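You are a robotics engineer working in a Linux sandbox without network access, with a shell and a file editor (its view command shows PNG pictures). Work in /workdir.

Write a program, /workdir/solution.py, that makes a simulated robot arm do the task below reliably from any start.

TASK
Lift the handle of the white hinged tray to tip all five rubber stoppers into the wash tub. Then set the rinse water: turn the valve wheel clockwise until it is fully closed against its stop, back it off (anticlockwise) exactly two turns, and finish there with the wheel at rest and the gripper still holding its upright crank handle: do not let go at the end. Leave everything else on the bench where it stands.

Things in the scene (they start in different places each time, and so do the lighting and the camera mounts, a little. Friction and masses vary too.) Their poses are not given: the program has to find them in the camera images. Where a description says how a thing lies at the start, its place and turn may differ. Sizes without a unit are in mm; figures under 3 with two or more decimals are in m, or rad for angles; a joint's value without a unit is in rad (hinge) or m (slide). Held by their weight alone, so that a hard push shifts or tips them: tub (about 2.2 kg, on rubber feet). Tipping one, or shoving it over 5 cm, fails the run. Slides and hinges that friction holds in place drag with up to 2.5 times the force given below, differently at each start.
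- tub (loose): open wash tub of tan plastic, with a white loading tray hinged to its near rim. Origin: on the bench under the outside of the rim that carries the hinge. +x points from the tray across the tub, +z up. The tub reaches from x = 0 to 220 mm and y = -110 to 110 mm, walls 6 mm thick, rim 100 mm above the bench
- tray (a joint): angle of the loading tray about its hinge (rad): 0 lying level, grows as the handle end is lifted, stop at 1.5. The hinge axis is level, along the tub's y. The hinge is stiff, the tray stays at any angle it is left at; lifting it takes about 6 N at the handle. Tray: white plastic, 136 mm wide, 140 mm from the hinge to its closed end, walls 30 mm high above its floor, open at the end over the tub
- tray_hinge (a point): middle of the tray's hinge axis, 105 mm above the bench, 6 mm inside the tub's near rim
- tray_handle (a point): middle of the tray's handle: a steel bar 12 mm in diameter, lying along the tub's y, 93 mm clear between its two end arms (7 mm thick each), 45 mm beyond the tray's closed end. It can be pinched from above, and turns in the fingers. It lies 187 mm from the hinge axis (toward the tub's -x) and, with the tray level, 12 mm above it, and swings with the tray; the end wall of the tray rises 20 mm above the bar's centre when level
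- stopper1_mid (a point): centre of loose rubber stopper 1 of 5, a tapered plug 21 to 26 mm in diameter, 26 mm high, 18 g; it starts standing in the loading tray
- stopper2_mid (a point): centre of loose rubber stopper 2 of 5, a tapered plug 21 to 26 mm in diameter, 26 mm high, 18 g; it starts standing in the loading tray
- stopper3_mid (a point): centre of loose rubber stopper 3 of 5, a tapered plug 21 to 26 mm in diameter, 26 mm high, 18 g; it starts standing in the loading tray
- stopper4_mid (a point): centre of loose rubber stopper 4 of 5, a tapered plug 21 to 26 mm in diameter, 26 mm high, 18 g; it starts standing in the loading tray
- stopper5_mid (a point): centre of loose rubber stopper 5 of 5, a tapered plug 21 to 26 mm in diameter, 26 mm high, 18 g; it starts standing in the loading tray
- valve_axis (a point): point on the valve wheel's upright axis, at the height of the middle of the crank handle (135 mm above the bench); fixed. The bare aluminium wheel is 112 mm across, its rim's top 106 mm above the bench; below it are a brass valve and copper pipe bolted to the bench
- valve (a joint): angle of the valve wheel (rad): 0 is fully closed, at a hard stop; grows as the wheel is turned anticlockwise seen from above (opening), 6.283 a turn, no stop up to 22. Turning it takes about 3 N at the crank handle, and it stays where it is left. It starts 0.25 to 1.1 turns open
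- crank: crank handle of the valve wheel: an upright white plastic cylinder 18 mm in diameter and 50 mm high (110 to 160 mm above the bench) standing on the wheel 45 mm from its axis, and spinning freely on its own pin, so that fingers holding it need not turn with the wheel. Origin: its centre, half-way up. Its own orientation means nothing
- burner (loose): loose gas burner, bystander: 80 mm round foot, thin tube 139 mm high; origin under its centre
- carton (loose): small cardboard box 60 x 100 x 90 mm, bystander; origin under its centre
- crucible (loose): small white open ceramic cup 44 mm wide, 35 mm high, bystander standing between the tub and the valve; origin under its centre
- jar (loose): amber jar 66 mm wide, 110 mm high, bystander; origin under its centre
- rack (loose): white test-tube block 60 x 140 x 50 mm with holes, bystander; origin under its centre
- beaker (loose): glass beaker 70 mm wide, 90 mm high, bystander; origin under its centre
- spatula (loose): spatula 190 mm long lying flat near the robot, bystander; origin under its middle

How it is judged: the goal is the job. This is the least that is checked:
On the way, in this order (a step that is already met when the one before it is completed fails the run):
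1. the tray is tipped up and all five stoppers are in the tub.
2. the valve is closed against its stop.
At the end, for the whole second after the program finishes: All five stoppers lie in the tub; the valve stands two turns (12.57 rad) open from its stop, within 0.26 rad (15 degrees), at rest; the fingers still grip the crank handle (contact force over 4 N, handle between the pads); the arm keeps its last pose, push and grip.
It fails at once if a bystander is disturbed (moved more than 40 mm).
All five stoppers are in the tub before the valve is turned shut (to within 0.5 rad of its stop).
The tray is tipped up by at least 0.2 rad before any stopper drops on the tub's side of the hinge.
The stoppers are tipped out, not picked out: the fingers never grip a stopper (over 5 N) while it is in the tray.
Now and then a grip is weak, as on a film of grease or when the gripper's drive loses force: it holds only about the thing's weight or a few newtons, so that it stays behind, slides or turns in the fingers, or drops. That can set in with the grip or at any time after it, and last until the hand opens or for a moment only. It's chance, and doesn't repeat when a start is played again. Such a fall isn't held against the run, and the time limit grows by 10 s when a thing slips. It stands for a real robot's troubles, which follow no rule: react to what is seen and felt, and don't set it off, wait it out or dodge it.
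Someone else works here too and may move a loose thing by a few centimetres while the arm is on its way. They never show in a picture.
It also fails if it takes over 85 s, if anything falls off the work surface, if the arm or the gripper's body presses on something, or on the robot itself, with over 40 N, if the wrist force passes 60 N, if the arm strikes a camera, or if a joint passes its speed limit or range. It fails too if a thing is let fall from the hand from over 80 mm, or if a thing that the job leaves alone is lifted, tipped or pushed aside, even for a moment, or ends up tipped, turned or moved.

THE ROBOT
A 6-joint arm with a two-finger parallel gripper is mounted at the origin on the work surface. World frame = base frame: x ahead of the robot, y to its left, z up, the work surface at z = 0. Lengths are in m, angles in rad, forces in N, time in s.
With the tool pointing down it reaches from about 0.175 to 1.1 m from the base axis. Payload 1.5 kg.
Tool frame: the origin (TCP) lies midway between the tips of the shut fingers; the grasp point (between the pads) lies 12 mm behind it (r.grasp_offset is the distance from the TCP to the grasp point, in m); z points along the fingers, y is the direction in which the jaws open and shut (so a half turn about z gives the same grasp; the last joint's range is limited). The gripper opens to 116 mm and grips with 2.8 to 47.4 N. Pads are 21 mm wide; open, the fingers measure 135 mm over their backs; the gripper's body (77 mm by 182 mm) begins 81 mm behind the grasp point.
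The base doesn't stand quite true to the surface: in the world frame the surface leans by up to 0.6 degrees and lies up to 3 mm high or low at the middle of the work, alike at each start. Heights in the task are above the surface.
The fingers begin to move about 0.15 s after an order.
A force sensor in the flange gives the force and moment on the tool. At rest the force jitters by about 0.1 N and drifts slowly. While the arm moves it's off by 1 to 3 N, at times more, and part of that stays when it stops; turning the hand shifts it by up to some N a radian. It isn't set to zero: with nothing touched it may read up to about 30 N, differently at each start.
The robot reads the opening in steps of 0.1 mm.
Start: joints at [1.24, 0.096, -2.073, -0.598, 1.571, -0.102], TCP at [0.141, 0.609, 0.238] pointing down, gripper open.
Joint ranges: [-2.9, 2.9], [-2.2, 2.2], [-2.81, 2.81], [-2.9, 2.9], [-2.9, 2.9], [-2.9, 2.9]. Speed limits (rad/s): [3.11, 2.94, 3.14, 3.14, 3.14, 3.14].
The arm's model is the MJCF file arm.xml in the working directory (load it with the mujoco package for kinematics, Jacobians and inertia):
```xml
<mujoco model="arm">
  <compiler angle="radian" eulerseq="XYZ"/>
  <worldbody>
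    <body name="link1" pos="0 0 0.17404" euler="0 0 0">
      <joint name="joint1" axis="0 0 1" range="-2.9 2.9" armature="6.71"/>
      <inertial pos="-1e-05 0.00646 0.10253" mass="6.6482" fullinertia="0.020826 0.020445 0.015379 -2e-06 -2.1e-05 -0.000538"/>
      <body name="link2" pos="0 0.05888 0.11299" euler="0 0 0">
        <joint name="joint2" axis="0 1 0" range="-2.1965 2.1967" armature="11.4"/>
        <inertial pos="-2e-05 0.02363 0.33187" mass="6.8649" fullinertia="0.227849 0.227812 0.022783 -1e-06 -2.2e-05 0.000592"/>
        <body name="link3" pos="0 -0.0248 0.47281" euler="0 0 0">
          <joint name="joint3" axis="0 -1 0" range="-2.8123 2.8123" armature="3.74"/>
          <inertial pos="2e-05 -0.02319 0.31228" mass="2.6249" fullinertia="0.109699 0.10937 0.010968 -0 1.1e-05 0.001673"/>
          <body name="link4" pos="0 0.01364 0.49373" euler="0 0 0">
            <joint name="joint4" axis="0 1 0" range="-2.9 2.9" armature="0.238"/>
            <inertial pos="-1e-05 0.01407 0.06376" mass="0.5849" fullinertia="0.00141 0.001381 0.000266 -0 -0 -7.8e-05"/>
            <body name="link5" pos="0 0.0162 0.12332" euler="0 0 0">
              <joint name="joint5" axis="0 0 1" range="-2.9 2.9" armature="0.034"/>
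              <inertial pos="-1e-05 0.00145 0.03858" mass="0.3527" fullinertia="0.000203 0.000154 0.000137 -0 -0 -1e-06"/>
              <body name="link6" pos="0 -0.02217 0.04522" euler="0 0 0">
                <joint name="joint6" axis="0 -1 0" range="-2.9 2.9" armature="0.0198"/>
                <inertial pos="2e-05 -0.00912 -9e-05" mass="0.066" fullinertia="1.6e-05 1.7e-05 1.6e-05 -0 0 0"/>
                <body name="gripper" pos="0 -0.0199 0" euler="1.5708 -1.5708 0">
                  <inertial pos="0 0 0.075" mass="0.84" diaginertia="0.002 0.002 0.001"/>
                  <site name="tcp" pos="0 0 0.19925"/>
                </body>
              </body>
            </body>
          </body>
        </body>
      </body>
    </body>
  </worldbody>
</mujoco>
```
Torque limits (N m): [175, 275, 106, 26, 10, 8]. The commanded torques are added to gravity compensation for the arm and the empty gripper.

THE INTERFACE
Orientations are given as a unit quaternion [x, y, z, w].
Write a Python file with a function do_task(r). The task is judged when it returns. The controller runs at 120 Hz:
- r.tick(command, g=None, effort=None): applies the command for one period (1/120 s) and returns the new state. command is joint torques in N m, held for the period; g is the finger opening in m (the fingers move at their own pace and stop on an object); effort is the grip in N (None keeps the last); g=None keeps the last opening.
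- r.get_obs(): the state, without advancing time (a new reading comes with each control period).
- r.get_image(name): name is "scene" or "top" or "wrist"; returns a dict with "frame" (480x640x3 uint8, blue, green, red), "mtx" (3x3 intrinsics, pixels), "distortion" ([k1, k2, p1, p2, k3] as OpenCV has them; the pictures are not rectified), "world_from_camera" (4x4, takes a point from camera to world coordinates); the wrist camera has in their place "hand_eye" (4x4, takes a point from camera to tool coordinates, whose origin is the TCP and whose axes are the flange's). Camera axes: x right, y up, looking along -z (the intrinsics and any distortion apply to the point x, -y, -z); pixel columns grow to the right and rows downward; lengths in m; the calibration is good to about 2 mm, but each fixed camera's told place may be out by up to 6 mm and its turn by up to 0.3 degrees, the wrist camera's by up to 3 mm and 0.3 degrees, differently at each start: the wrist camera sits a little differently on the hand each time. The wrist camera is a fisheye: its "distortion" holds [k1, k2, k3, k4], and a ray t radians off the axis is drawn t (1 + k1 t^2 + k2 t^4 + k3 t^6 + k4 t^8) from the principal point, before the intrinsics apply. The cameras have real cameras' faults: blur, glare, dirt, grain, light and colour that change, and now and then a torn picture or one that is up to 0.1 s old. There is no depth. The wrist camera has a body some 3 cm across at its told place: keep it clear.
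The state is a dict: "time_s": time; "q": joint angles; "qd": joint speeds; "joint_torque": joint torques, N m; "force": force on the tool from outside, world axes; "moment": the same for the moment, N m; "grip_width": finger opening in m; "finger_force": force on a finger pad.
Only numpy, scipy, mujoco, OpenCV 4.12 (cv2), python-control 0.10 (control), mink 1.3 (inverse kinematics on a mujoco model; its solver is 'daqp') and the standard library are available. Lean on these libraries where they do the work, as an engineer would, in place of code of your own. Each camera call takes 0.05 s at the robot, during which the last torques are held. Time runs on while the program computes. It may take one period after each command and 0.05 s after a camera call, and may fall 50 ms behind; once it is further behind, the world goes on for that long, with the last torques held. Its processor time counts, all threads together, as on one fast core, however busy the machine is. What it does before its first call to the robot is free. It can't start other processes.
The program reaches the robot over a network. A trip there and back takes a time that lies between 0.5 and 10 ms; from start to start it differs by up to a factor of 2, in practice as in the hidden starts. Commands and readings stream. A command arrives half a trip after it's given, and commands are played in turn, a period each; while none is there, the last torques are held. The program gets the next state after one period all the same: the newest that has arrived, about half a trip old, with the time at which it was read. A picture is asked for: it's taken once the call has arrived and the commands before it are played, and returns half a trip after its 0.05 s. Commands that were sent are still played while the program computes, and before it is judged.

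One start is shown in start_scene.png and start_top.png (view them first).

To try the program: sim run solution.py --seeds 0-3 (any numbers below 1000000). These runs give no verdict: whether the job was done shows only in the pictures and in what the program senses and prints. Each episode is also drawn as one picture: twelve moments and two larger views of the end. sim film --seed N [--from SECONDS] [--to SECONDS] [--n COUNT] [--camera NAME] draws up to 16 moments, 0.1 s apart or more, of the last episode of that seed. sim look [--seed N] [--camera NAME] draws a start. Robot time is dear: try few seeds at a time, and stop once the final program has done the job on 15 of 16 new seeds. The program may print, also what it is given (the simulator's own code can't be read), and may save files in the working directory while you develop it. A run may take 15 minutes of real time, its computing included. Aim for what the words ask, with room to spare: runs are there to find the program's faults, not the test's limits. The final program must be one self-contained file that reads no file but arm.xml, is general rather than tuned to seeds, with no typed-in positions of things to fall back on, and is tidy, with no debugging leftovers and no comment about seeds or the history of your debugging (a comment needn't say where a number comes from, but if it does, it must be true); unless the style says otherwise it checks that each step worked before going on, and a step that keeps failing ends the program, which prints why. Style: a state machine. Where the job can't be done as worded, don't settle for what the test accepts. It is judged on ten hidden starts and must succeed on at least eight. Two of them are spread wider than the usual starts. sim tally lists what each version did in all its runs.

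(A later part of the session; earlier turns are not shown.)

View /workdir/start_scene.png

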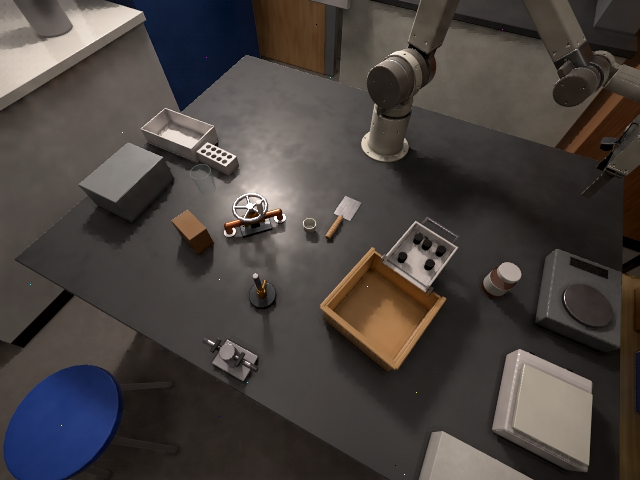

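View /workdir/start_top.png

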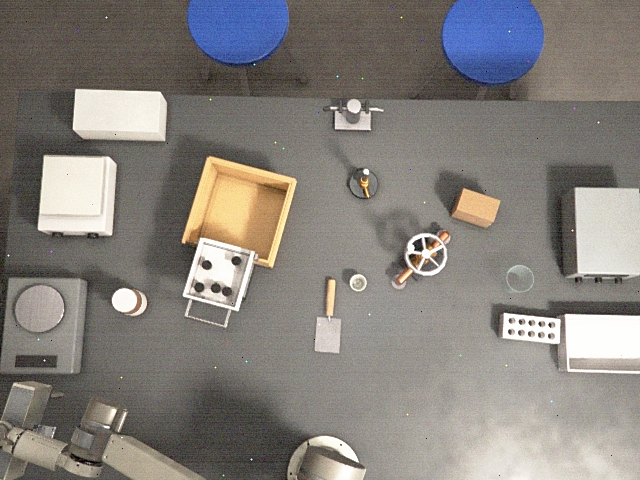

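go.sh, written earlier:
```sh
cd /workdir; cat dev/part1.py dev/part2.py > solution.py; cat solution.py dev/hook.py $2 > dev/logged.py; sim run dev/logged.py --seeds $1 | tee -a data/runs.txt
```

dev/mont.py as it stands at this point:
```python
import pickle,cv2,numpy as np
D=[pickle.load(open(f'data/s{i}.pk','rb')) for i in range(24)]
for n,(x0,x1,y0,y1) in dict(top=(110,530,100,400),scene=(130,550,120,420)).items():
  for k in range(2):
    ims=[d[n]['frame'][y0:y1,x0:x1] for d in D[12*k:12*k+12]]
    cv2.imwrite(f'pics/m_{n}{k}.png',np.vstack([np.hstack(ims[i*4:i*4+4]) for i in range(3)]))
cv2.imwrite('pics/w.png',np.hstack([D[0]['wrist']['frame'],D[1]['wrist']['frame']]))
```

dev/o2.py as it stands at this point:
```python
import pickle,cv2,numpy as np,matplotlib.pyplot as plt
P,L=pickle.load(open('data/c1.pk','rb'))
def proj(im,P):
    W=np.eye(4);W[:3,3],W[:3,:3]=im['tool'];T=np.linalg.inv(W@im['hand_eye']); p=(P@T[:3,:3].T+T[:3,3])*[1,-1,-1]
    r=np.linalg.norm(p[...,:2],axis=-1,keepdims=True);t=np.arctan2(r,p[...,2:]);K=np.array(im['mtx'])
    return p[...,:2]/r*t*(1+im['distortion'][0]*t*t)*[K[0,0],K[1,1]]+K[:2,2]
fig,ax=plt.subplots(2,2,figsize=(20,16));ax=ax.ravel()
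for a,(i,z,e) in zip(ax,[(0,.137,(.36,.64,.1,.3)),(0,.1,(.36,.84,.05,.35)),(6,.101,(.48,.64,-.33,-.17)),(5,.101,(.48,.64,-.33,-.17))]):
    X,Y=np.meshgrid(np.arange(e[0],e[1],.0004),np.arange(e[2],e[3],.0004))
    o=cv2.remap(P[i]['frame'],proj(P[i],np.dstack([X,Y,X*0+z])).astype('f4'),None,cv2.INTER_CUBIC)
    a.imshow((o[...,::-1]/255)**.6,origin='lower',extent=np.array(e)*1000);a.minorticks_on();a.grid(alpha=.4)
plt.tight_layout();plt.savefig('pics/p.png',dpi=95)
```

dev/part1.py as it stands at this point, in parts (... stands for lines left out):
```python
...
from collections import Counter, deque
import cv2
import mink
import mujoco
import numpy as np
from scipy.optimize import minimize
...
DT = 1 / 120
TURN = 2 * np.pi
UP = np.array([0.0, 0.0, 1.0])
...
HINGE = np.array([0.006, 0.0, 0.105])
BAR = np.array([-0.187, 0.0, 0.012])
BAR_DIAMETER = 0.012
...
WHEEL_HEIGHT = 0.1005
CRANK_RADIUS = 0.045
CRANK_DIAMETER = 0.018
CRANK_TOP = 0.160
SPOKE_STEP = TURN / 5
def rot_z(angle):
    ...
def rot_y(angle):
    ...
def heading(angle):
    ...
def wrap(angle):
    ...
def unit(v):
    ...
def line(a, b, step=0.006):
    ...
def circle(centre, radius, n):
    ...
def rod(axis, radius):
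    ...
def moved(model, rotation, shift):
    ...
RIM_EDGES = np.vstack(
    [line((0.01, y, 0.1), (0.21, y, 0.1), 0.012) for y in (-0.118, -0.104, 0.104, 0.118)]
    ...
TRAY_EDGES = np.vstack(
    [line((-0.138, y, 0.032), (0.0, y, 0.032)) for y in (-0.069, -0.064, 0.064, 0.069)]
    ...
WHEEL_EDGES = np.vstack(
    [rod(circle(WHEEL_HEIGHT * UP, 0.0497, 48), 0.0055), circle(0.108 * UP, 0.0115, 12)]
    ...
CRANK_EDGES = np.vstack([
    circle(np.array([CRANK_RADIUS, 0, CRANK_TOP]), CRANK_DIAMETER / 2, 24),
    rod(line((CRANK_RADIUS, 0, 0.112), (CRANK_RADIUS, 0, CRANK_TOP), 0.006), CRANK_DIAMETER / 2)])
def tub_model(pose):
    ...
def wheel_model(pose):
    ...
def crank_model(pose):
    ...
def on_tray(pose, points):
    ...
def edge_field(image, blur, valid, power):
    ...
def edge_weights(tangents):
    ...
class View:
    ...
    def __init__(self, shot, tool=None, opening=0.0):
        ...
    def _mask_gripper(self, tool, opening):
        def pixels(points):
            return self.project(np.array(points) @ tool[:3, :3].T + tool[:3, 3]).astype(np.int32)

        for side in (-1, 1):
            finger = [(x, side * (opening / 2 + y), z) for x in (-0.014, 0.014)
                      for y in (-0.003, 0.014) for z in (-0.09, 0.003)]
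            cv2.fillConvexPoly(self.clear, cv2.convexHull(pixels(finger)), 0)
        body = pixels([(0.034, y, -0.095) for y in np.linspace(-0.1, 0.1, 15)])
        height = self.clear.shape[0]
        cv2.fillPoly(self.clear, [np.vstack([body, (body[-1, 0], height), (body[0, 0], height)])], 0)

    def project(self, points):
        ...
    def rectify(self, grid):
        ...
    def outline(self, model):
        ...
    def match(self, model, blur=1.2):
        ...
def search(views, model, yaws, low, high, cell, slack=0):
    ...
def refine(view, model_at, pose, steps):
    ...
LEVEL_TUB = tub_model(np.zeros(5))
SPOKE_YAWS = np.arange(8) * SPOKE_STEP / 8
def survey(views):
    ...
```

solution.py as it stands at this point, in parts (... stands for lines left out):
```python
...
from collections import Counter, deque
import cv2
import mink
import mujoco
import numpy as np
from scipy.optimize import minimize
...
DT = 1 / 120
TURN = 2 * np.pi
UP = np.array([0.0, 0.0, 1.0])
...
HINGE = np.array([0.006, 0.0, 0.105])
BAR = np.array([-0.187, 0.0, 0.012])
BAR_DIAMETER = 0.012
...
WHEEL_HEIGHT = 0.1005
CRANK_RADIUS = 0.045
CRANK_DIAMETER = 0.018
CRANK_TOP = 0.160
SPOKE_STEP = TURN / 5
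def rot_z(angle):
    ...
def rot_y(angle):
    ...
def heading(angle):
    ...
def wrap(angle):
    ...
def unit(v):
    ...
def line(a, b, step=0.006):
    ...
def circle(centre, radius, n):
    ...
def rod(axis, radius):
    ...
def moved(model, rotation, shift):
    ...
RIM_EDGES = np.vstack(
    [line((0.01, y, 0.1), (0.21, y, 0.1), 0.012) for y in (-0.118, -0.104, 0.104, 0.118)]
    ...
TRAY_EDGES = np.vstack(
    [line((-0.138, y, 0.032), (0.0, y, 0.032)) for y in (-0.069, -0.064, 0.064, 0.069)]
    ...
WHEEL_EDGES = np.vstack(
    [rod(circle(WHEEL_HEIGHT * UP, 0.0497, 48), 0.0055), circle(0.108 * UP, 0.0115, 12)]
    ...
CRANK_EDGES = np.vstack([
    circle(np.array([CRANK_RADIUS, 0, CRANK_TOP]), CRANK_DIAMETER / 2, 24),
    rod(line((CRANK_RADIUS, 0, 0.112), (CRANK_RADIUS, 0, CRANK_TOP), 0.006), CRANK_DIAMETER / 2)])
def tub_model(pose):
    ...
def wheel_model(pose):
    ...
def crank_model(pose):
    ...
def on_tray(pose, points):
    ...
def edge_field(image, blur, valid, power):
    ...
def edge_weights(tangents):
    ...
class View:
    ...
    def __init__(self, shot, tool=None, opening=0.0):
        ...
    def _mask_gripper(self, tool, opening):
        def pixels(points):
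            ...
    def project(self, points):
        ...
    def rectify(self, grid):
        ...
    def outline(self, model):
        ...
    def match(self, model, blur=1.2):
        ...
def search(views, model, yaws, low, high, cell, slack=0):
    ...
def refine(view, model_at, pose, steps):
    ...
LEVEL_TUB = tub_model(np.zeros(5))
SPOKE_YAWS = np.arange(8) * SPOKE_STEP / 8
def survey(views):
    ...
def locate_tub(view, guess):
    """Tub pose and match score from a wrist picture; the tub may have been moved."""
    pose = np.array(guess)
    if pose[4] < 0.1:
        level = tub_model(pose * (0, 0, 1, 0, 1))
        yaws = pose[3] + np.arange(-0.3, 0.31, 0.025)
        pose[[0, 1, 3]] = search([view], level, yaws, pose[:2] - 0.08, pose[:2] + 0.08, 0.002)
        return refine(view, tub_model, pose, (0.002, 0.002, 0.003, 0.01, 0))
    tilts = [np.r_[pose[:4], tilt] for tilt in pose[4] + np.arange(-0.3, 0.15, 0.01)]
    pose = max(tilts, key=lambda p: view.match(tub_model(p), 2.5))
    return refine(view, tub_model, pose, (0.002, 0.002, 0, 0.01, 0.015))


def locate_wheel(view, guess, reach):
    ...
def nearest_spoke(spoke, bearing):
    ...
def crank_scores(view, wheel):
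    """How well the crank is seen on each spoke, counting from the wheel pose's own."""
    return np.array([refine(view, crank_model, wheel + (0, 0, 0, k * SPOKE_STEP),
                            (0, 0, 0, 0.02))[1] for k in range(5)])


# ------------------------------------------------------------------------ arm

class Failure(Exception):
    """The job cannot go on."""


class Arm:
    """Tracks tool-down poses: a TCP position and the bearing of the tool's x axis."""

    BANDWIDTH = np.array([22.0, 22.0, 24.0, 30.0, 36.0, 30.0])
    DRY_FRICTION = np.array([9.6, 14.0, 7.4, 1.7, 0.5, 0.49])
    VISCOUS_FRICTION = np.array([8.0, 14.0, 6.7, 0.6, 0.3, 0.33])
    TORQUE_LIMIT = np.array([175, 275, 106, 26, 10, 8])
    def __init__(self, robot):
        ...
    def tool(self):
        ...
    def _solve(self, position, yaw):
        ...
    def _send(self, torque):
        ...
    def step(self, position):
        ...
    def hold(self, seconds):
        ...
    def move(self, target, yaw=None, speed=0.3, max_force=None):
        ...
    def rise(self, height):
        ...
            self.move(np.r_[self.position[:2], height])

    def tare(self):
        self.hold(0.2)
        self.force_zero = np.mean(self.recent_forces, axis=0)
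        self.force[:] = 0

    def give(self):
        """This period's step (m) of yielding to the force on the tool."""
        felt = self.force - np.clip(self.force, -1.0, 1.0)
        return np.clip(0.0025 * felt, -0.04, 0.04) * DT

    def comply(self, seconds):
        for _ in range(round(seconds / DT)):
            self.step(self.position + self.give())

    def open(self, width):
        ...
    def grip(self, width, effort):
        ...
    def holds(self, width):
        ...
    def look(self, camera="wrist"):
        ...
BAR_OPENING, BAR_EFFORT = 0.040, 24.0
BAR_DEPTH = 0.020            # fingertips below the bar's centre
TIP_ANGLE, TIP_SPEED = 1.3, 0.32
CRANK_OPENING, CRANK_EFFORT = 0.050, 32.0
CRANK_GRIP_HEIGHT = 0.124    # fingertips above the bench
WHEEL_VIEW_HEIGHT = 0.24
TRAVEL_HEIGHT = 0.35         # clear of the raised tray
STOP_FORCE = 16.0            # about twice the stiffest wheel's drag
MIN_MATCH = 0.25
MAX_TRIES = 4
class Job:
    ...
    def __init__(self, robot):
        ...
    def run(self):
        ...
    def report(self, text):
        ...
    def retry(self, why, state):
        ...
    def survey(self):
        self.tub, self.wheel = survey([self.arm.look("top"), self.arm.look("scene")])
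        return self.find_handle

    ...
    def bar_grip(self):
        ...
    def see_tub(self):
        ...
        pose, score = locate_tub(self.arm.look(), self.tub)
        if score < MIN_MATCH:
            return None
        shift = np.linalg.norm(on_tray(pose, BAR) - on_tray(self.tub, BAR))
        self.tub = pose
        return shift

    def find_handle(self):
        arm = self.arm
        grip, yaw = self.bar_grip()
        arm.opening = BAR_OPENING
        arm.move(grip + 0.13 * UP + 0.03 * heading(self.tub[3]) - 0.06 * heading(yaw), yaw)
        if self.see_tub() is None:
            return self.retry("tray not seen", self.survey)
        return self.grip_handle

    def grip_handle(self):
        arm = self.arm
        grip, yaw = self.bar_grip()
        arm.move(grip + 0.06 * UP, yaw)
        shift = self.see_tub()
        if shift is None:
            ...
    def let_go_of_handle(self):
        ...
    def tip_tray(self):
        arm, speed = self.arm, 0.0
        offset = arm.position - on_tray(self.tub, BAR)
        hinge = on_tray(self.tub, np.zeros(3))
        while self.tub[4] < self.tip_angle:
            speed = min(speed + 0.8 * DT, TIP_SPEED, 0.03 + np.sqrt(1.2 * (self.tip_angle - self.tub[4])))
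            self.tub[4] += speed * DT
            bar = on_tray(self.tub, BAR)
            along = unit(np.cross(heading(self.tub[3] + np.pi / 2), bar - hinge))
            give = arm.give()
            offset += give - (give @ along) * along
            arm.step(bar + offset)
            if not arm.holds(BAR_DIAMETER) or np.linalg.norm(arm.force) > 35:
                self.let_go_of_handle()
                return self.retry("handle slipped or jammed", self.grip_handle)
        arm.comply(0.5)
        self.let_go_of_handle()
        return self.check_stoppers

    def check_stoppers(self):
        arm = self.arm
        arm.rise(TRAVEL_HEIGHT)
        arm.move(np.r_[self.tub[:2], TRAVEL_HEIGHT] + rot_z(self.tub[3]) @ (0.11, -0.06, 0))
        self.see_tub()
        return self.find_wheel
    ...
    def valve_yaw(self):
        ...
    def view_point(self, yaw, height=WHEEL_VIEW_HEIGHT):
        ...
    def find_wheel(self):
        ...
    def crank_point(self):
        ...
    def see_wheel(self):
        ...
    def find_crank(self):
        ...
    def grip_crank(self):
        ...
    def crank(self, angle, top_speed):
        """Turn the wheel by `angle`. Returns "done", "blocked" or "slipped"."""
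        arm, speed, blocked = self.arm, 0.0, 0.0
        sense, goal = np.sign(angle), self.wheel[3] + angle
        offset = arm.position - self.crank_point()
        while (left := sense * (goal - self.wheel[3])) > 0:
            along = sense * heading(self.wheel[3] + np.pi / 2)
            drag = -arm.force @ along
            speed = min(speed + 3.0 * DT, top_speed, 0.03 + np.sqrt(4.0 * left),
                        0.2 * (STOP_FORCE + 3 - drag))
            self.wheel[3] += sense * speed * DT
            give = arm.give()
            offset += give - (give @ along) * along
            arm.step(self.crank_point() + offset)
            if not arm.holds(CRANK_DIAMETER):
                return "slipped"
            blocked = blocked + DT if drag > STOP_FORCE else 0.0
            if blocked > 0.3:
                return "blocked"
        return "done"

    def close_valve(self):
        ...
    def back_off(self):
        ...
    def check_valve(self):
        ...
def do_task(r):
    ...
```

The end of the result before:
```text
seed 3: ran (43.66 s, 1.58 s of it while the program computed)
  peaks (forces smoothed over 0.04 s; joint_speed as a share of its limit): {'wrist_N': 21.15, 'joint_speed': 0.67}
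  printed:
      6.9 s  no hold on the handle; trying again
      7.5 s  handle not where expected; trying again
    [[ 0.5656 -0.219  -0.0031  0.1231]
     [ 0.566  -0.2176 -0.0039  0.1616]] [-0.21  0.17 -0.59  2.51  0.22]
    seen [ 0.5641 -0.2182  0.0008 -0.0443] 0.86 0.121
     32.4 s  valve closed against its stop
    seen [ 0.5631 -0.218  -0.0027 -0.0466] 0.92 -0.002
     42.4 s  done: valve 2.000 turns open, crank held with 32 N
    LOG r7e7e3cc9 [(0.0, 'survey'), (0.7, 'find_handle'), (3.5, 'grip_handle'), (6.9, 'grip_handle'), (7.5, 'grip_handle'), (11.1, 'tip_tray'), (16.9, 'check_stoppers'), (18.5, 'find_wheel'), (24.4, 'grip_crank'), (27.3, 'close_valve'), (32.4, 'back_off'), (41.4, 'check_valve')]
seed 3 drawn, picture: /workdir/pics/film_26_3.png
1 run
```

```bash
cd /workdir; cat > dev/show.py <<'E'
import sys,pickle;sys.path.insert(0,'.')
from solution import *
import matplotlib.pyplot as plt
def draw(v,models):
    im=v.image.astype('u1').copy()
    for c in cv2.findContours(v.clear,0,1)[0]: cv2.polylines(im,[c],1,(255,0,0))
    for m in models:
        for u in v.project(v.outline(m)): cv2.circle(im,tuple(np.round(u).astype(int)),1,(0,0,255),-1)
    return im
def tile(o,n):
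    o=o+[o[0]*0]*(-len(o)%n);return np.vstack([np.hstack(o[i:i+n]) for i in range(0,len(o),n)])
if __name__=='__main__':
  L,V,S=pickle.load(open(f'data/{sys.argv[1]}.pk','rb'));out=[]
  for d in V:
    if d['tool'] is None: continue
    v=View(d['shot'],d['tool'],d['opening'])
    if d['state'] in('find_handle','grip_handle','check_stoppers','tip_tray'):
        p,s=locate_tub(v,d['tub']);m=[tub_model(p)];print(d['t'],d['state'],p.round(4),round(s,2),on_tray(p,BAR).round(4))
    else:
        p,s=locate_wheel(v,d['wheel'],.03);c=crank_scores(v,p);m=[wheel_model(p),crank_model(p+(0,0,0,c.argmax()*SPOKE_STEP))];print(d['t'],d['state'],p.round(4),round(s,2),c.round(2))
    out.append(draw(v,m))
  cv2.imwrite('pics/w.png',tile(out,3 if len(out)<10 else 4))
  t=L[:,0];fig,ax=plt.subplots(5,1,figsize=(20,13),sharex=True)
  ax[0].plot(t,L[:,25:28]);ax[1].plot(t,1e3*(L[:,30:33]-L[:,33:36]));ax[2].plot(t,1e3*(L[:,13:19]-L[:,1:7]));ax[2].legend('123456');ax[3].plot(t,1e3*L[:,28],t,L[:,29]);ax[3].set_ylim(0,55);ax[4].plot(t,L[:,33:36])
  for a in ax:
    a.grid()
    for s in S:a.axvline(s[0],c='k',lw=.5)
  if len(sys.argv)>2: ax[0].set_xlim(float(sys.argv[2]),float(sys.argv[3]))
  plt.tight_layout();plt.savefig('pics/p.png',dpi=90)
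E
python dev/show.py r7e7e3cc9
```

View /workdir/pics/w.png

View /workdir/pics/p.png

View /workdir/pics/film_26_3.png

```text
3.5167 find_handle [0.6388 0.2042 0.005  0.037  0.    ] 1.61 [0.4579 0.1975 0.122 ]
4.6667 grip_handle [0.638  0.2036 0.0103 0.0335 0.    ] 0.94 [0.4571 0.1976 0.1273]
6.3 grip_handle [ 0.643   0.2035 -0.0033  0.04    0.    ] 0.66 [0.4622 0.1963 0.1137]
7.5417 grip_handle [0.6386 0.2039 0.0077 0.0372 0.    ] 0.89 [0.4578 0.1972 0.1247]
8.3083 grip_handle [0.6384 0.2036 0.0083 0.0342 0.    ] 0.95 [0.4575 0.1974 0.1253]
9.9833 grip_handle [0.6409 0.2034 0.0018 0.0358 0.    ] 0.62 [0.4601 0.1969 0.1188]
18.4833 check_stoppers [0.6421 0.204  0.0018 0.0247 1.2292] 1.2 [0.5967 0.2029 0.287 ]
21.1 find_wheel [ 0.5656 -0.219  -0.0028  0.1227] 1.83 [ 0.13  0.38 -0.42  1.59 -0.28]
24.3833 find_wheel [ 0.566  -0.2175 -0.0041  0.1631] 1.8 [-0.   -0.21 -0.18  0.93  0.51]
32.425 close_valve [ 0.5641 -0.2182  0.0008 -0.0443] 0.86 [0.06 0.   0.   0.01 1.03]
42.1083 check_valve [ 0.5631 -0.218  -0.0027 -0.0466] 0.92 [0.07 0.   0.   0.02 0.9 ]
```

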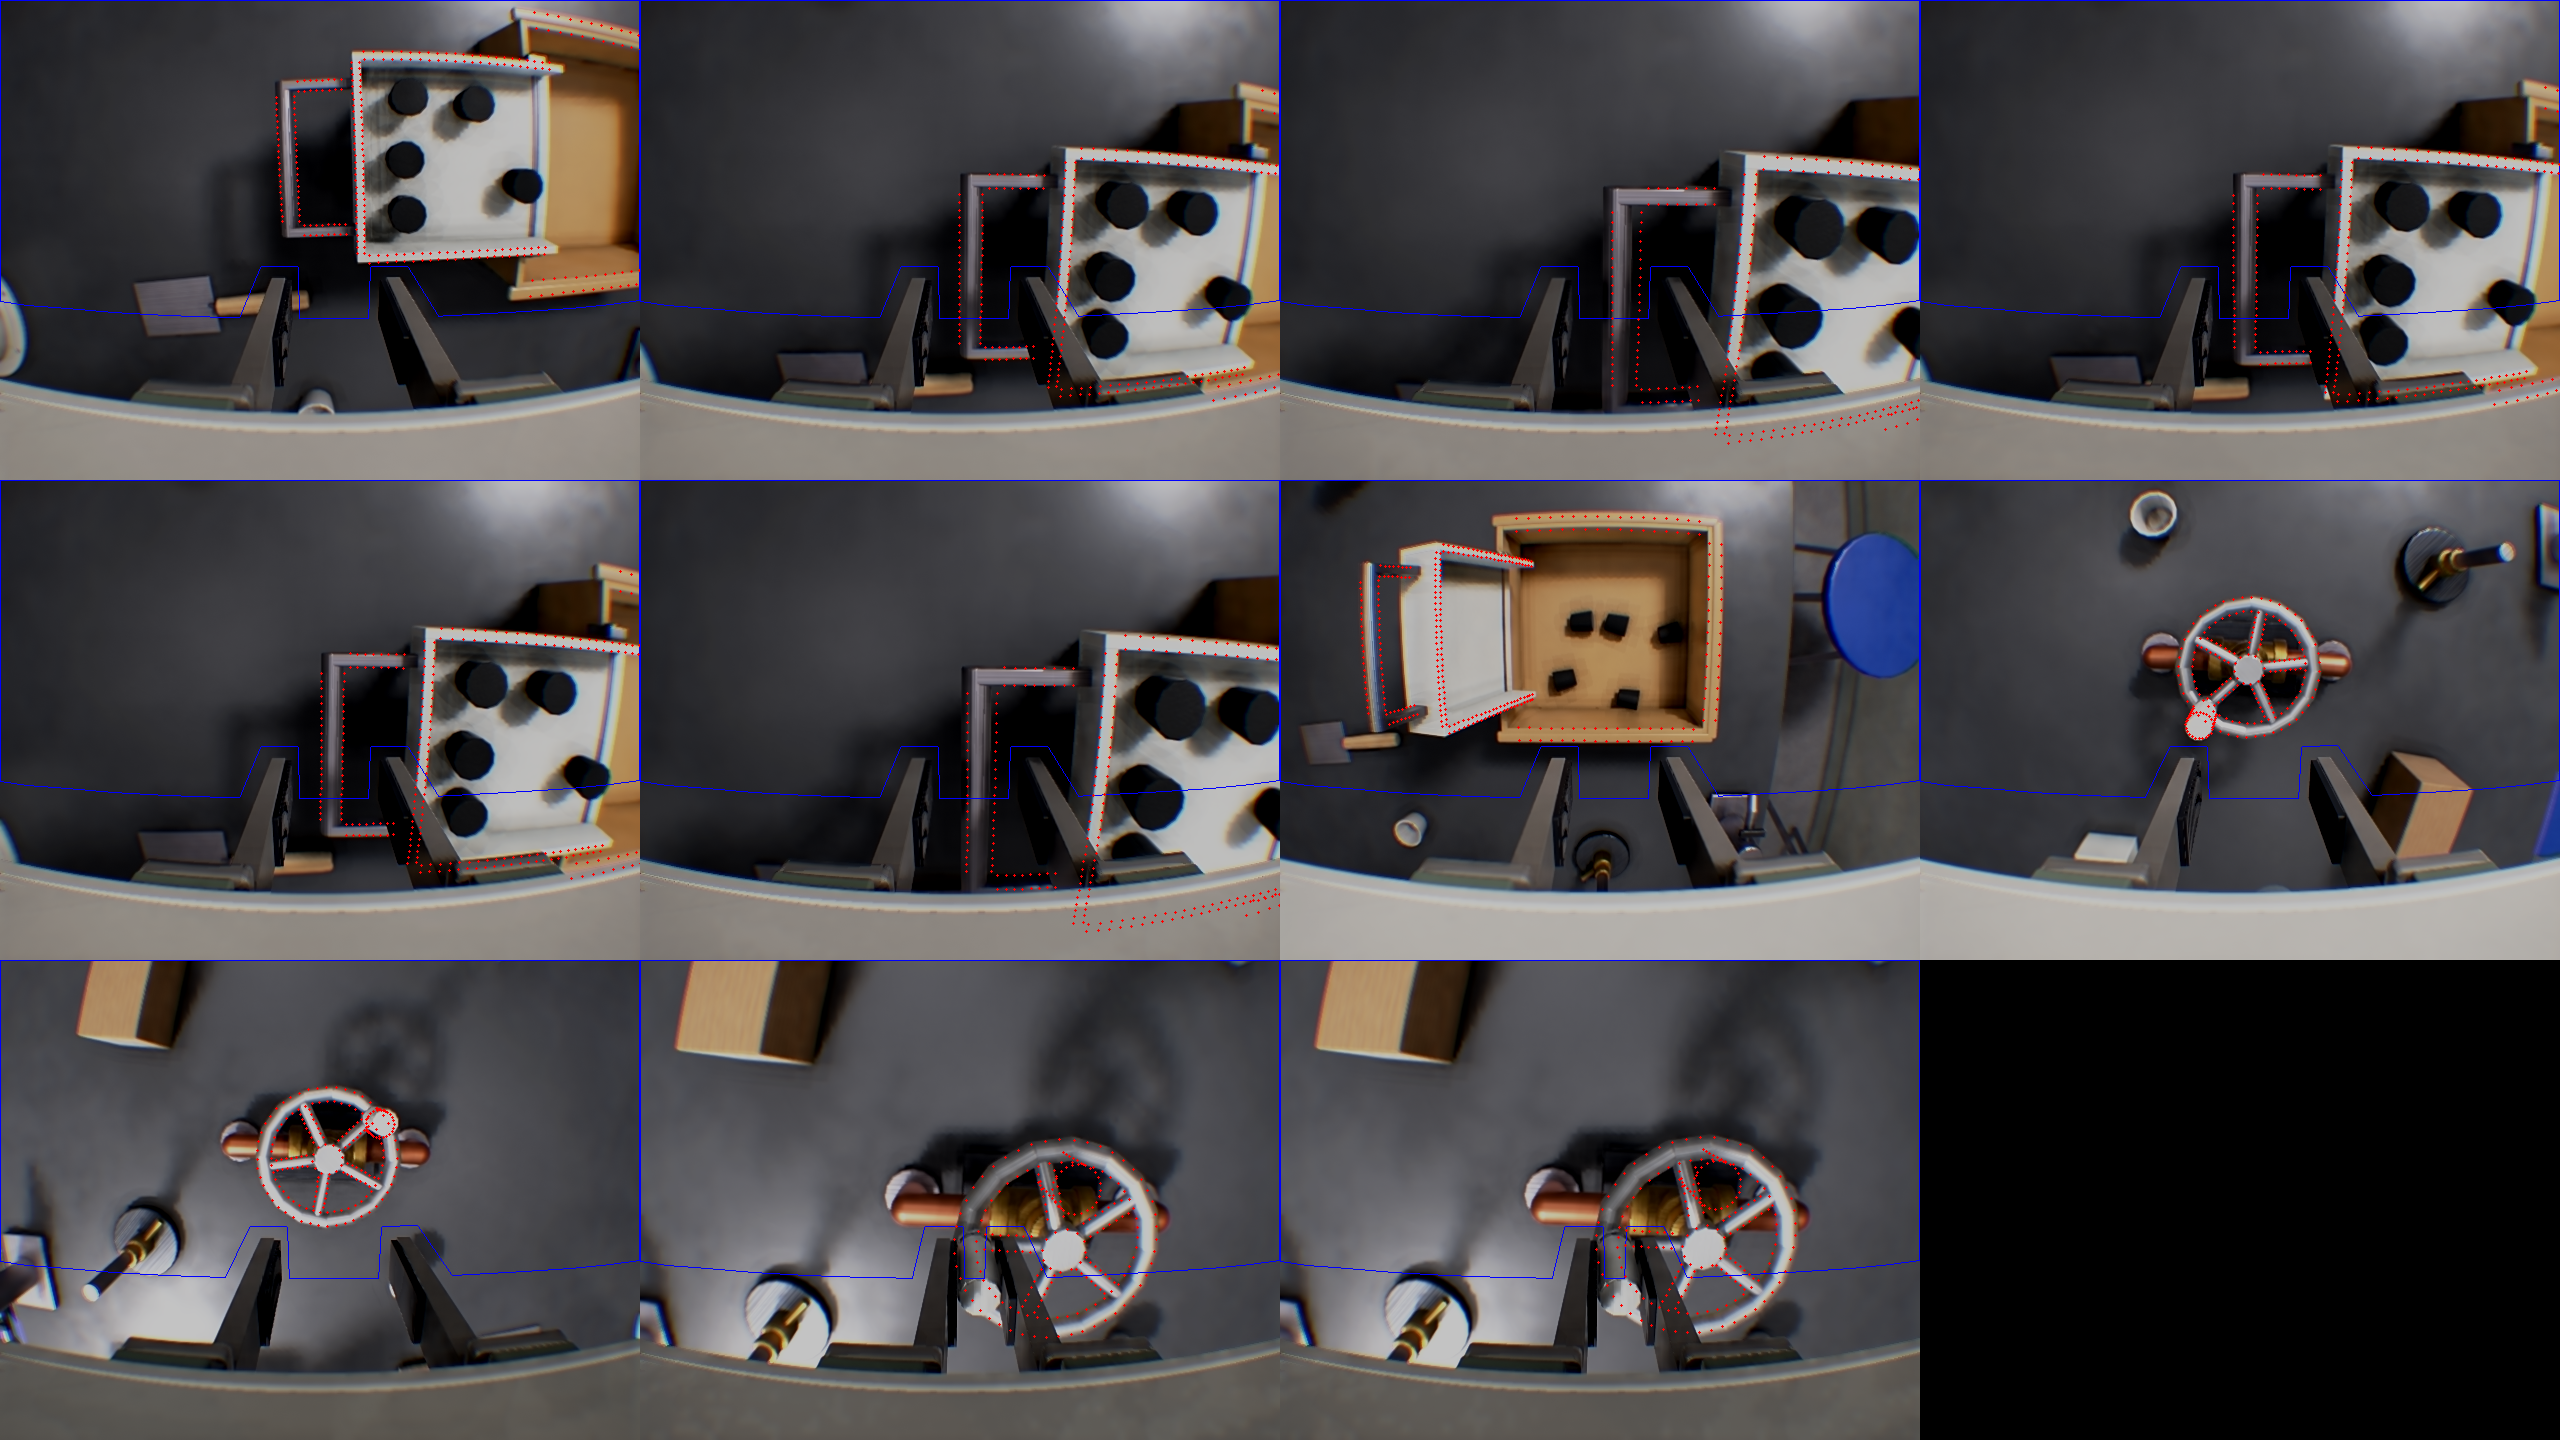

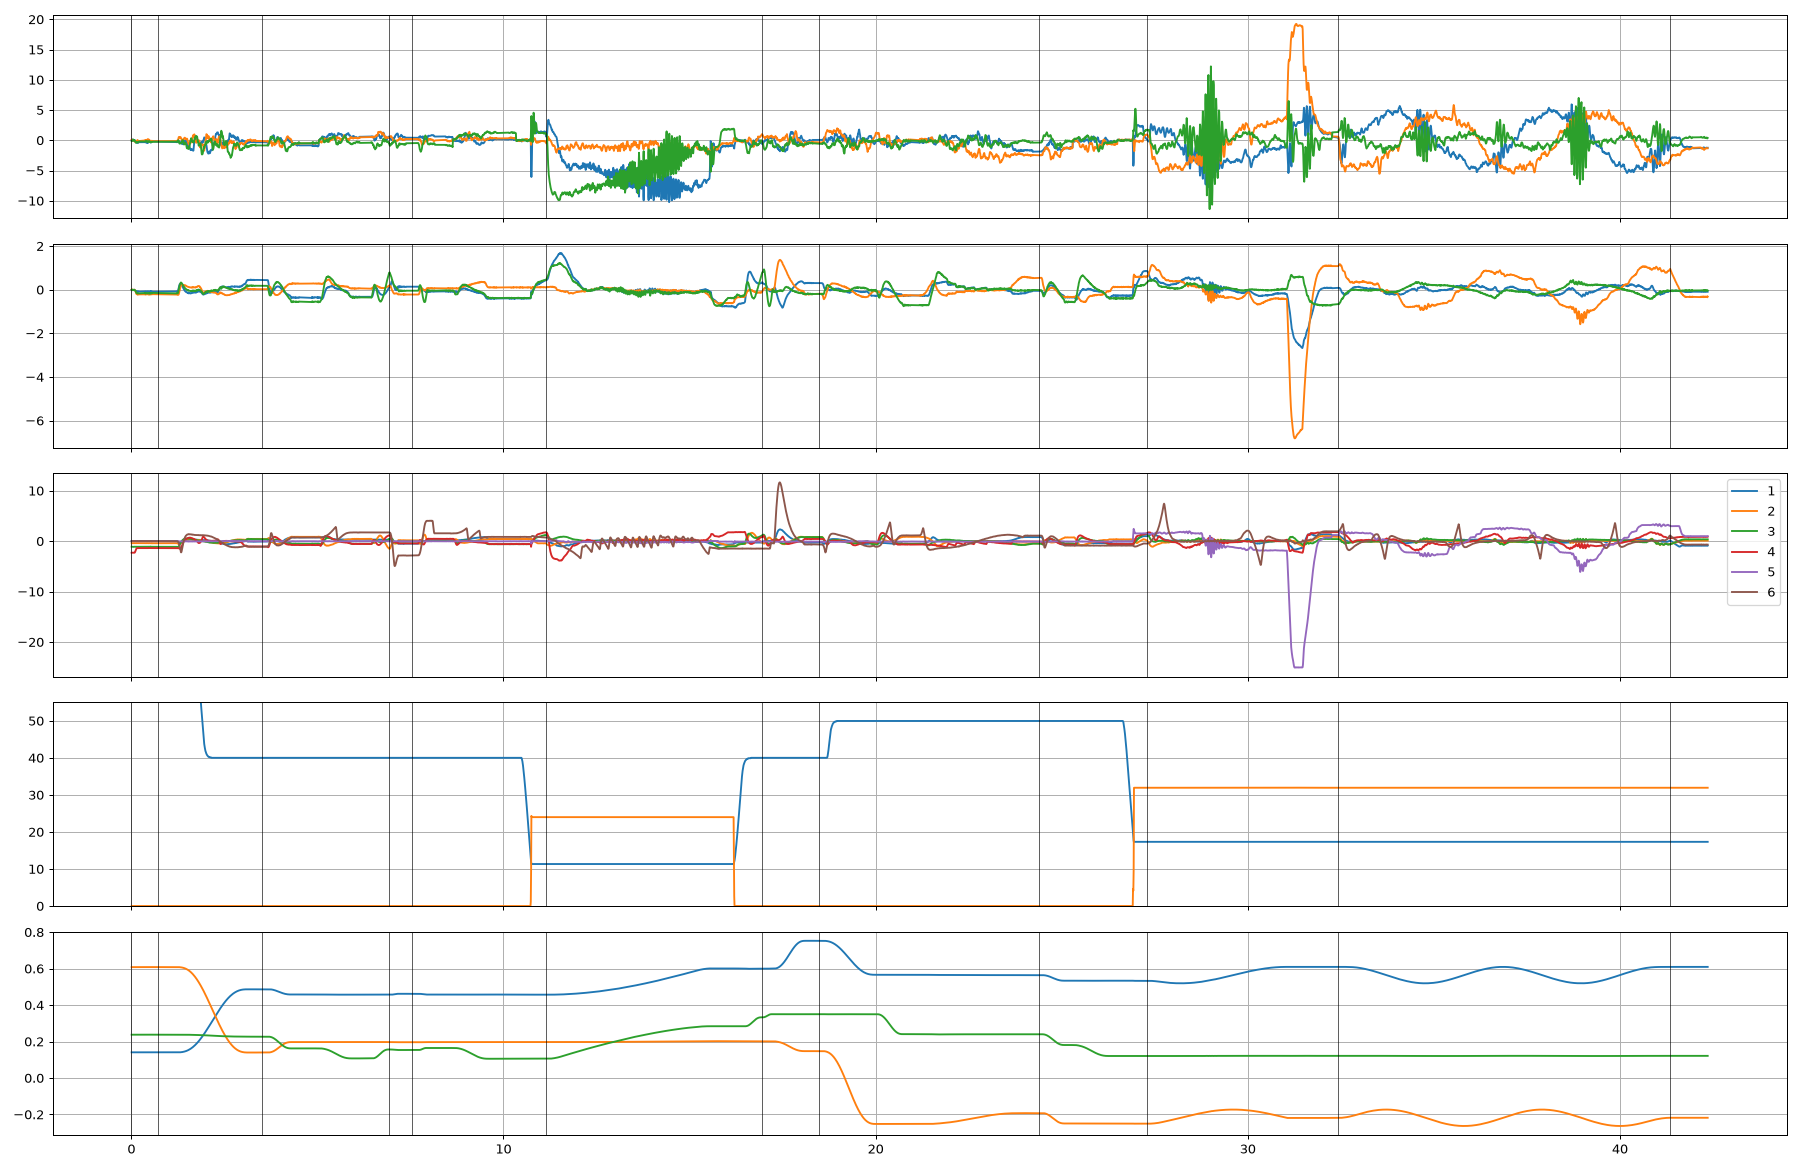

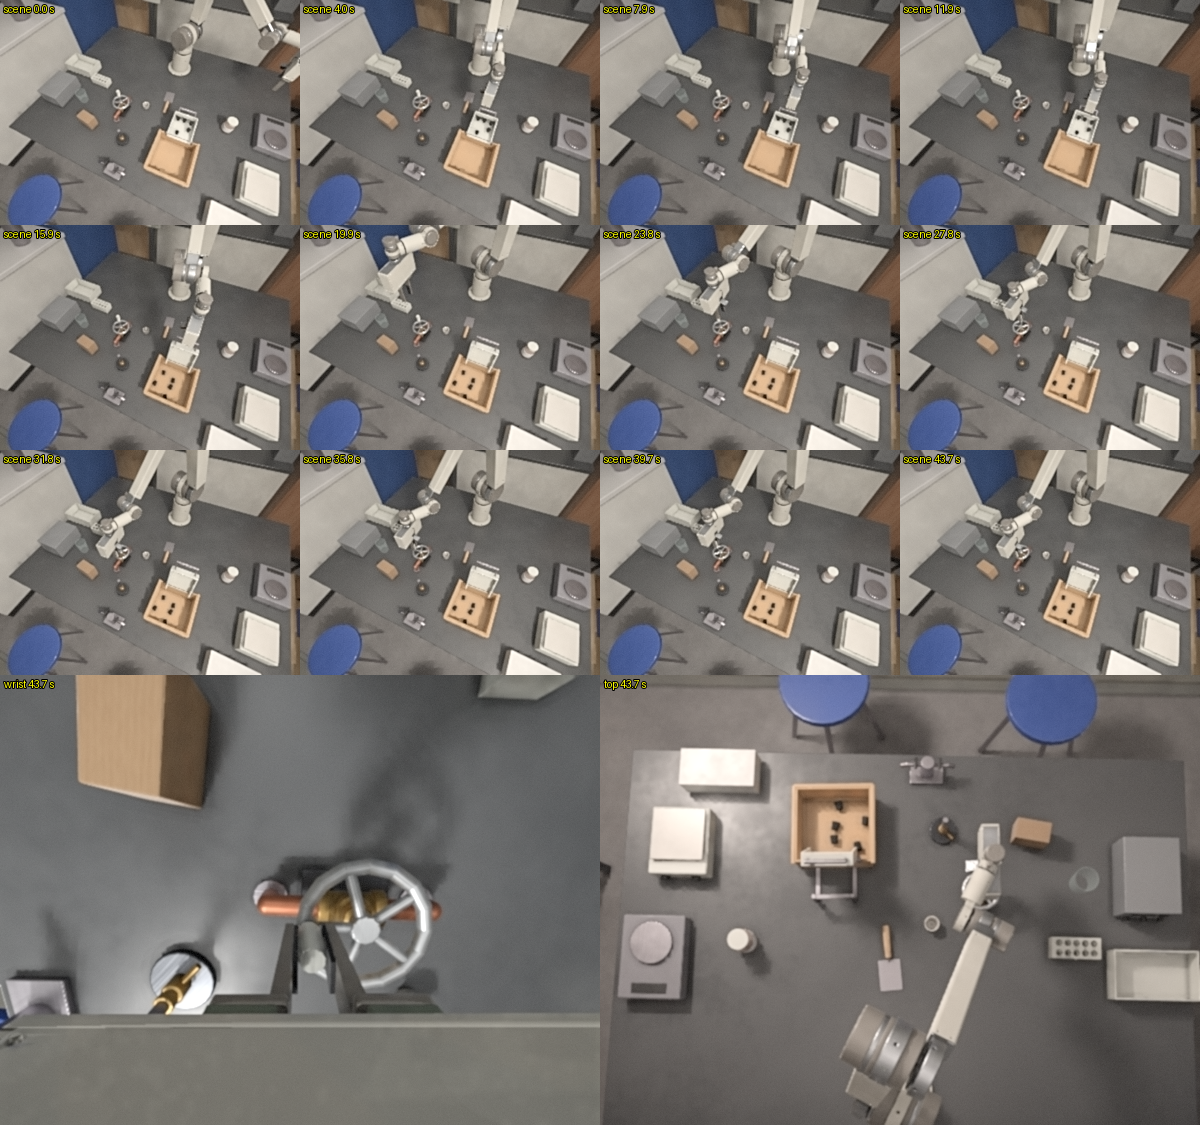

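```bash
cd /workdir; python - <<'E'
s=open('dev/part1.py').read()
s=s.replace("(0.034, y, -0.095) for y in np.linspace(-0.1, 0.1, 15)","(0.0385, y, -0.128) for y in np.linspace(-0.09, 0.09, 19)")
open('dev/part1.py','w').write(s)
s=open('dev/part2.py').read()
s=s.replace('''    def give(self):
        """This period's step (m) of yielding to the force on the tool."""
        felt = self.force - np.clip(self.force, -1.0, 1.0)
        return np.clip(0.0025 * felt, -0.04, 0.04) * DT
''','''    def give(self, firm=np.zeros(3)):
        """This period's step (m) of yielding to the force, except along the unit vector `firm`."""
        across = np.eye(3) - np.outer(firm, firm)
        felt = across @ self.force
        felt -= np.clip(felt, -1.0, 1.0)
        return across @ (self.YIELD * felt) * DT
''')
s=s.replace("    TORQUE_LIMIT =","    YIELD = np.array([0.0014, 0.0014, 0.0005])   # m/s per N; the arm is stiffest in z\n    TORQUE_LIMIT =")
s=s.replace('''            give = arm.give()
            offset += give - (give @ along) * along
''','''            offset += arm.give(along)
''')
s=s.replace("(0.002, 0.002, 0.003, 0.01, 0))","(0.002, 0.002, 0.0, 0.01, 0))")
open('dev/part2.py','w').write(s)
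E
sh dev/go.sh 0-2;sh dev/go.sh 4-7
```

```text
seed 0: ran (39.7 s, 1.16 s of it while the program computed)
  peaks (forces smoothed over 0.04 s; joint_speed as a share of its limit): {'wrist_N': 21.75, 'joint_speed': 0.67}
  printed:
    [[ 4.8080e-01 -2.3680e-01  1.5000e-03  1.1668e+00]
     [ 4.8030e-01 -2.3350e-01  1.0000e-04  1.1755e+00]] [0.42 1.31 0.02 0.   0.19]
    seen [ 4.795e-01 -2.330e-01 -3.000e-04  9.010e-02] 0.66 0.069
     27.3 s  valve closed against its stop
    seen [ 4.789e-01 -2.336e-01 -1.000e-04  1.692e-01] 0.84 0.079
     37.0 s  valve not at two turns; trying again
    seen [ 0.4787 -0.234   0.0008  0.1038] 0.76 0.014
     38.4 s  done: valve 2.002 turns open, crank held with 32 N
    LOG r86cfc59f [(0.0, 'survey'), (0.7, 'find_handle'), (3.7, 'grip_handle'), (7.7, 'tip_tray'), (13.5, 'check_stoppers'), (15.0, 'find_wheel'), (20.8, 'grip_crank'), (23.6, 'close_valve'), (27.3, 'back_off'), (36.3, 'check_valve'), (37.0, 'back_off'), (37.4, 'check_valve')]
seed 1: ran (42.78 s, 1.07 s of it while the program computed)
  peaks (forces smoothed over 0.04 s; joint_speed as a share of its limit): {'wrist_N': 21.19, 'joint_speed': 0.67}
  printed:
    [[ 0.5434 -0.3863 -0.0027  1.0373]
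     [ 0.5458 -0.3818 -0.0061  1.0208]] [-0.03  0.34 -0.28  0.14  3.42]
    seen [ 0.5446 -0.3813 -0.0026  1.2113] 0.86 0.129
     31.5 s  valve closed against its stop
    seen [ 0.5459 -0.3824 -0.0022  1.2098] 0.85 -0.002
     41.5 s  done: valve 2.000 turns open, crank held with 32 N
    LOG r93bf93c8 [(0.0, 'survey'), (0.7, 'find_handle'), (3.2, 'grip_handle'), (7.1, 'tip_tray'), (12.9, 'check_stoppers'), (14.5, 'find_wheel'), (21.4, 'grip_crank'), (24.4, 'close_valve'), (31.5, 'back_off'), (40.5, 'check_valve')]
seed 2: ran (40.45 s, 1.03 s of it while the program computed)
  peaks (forces smoothed over 0.04 s; joint_speed as a share of its limit): {'wrist_N': 18.29, 'joint_speed': 0.67}
  printed:
    [[ 6.609e-01 -1.755e-01 -4.000e-03  7.698e-01]
     [ 6.598e-01 -1.704e-01  1.000e-04  8.083e-01]] [ 0.33  0.71 -0.28  2.3  -0.69]
    seen [ 0.6597 -0.1703  0.0015  1.0666] 0.82 0.098
     29.2 s  valve closed against its stop
    seen [ 6.5980e-01 -1.7030e-01  1.0000e-03  1.0928e+00] 0.85 0.026
     39.1 s  done: valve 2.004 turns open, crank held with 32 N
    LOG r48d32347 [(0.0, 'survey'), (0.7, 'find_handle'), (3.4, 'grip_handle'), (7.3, 'tip_tray'), (13.1, 'check_stoppers'), (14.8, 'find_wheel'), (20.4, 'grip_crank'), (23.4, 'close_valve'), (29.2, 'back_off'), (38.1, 'check_valve')]
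seed 0 drawn, picture: /workdir/pics/film_29_0.png
seed 1 drawn, picture: /workdir/pics/film_29_1.png
seed 2 drawn, picture: /workdir/pics/film_29_2.png
3 run
seed 4: ran (41.98 s, 1.07 s of it while the program computed)
  peaks (forces smoothed over 0.04 s; joint_speed as a share of its limit): {'wrist_N': 20.55, 'joint_speed': 0.68}
  printed:
    [[ 0.5378 -0.1274 -0.0063  0.1947]
     [ 0.5374 -0.1268 -0.0063  0.1921]] [ 2.6   0.17 -0.49 -0.09  0.03]
    seen [ 0.5359 -0.1257 -0.0054  1.0482] 1.04 0.174
     30.8 s  valve closed against its stop
    seen [ 0.536  -0.1256 -0.0053  1.0739] 1.03 0.026
     40.7 s  done: valve 2.004 turns open, crank held with 32 N
    LOG re88d9166 [(0.0, 'survey'), (0.7, 'find_handle'), (3.0, 'grip_handle'), (7.0, 'tip_tray'), (12.8, 'check_stoppers'), (14.4, 'find_wheel'), (20.2, 'grip_crank'), (23.1, 'close_valve'), (30.8, 'back_off'), (39.7, 'check_valve')]
seed 5: ran (40.32 s, 1.09 s of it while the program computed)
  peaks (forces smoothed over 0.04 s; joint_speed as a share of its limit): {'wrist_N': 20.54, 'joint_speed': 0.67}
  printed:
    [[ 0.6028 -0.1548 -0.0062  0.8491]
     [ 0.5999 -0.1571 -0.0075  0.8429]] [-0.26 -0.15 -0.41  2.5  -0.85]
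    seen [ 0.5992 -0.1581 -0.0016  0.067 ] 1.18 0.128
     29.0 s  valve closed against its stop
    seen [ 0.5991 -0.1584 -0.0021  0.0844] 1.17 0.017
     39.0 s  done: valve 2.003 turns open, crank held with 32 N
    LOG r46612d65 [(0.0, 'survey'), (0.7, 'find_handle'), (3.2, 'grip_handle'), (7.1, 'tip_tray'), (12.9, 'check_stoppers'), (14.5, 'find_wheel'), (20.4, 'grip_crank'), (23.3, 'close_valve'), (29.0, 'back_off'), (38.0, 'check_valve')]
seed 6: ran (41.96 s, 1.06 s of it while the program computed)
  peaks (forces smoothed over 0.04 s; joint_speed as a share of its limit): {'wrist_N': 19.08, 'joint_speed': 0.67}
  printed:
    [[ 5.737e-01 -2.391e-01  1.500e-03  6.308e-01]
     [ 5.721e-01 -2.378e-01  5.000e-04  6.587e-01]] [-0.2   0.54  0.22 -0.28  2.75]
    seen [ 0.5722 -0.2382  0.0035  0.8559] 0.81 0.099
     30.7 s  valve closed against its stop
    seen [ 0.5716 -0.2375  0.0024  0.8808] 0.79 0.025
     40.7 s  done: valve 2.004 turns open, crank held with 32 N
    LOG ra99d7dbf [(0.0, 'survey'), (0.7, 'find_handle'), (3.3, 'grip_handle'), (7.3, 'tip_tray'), (13.1, 'check_stoppers'), (14.7, 'find_wheel'), (20.8, 'grip_crank'), (23.7, 'close_valve'), (30.7, 'back_off'), (39.6, 'check_valve')]
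seed 7: ran (59.84 s, 1.12 s of it while the program computed)
  peaks (forces smoothed over 0.04 s; joint_speed as a share of its limit): {'wrist_N': 27.18, 'joint_speed': 0.68}
  printed:
    [[ 0.4337 -0.1342 -0.0016  0.3447]
     [ 0.4346 -0.1317 -0.001   0.3482]] [ 2.45  0.38 -0.27 -0.04  0.18]
    seen [ 0.4339 -0.1329 -0.001   0.716 ] 1.22 0.018
     48.6 s  valve closed against its stop
    seen [ 0.434  -0.1329 -0.0021  0.7182] 1.25 0.002
     58.5 s  done: valve 2.000 turns open, crank held with 32 N
    LOG r3bfce6a6 [(0.0, 'survey'), (0.7, 'find_handle'), (3.0, 'grip_handle'), (7.0, 'tip_tray'), (12.8, 'check_stoppers'), (14.4, 'find_wheel'), (20.5, 'grip_crank'), (23.3, 'close_valve'), (48.6, 'back_off'), (57.6, 'check_valve')]
seed 4 drawn, picture: /workdir/pics/film_33_4.png
seed 5 drawn, picture: /workdir/pics/film_33_5.png
seed 6 drawn, picture: /workdir/pics/film_33_6.png
seed 7 drawn, picture: /workdir/pics/film_33_7.png
4 run
```

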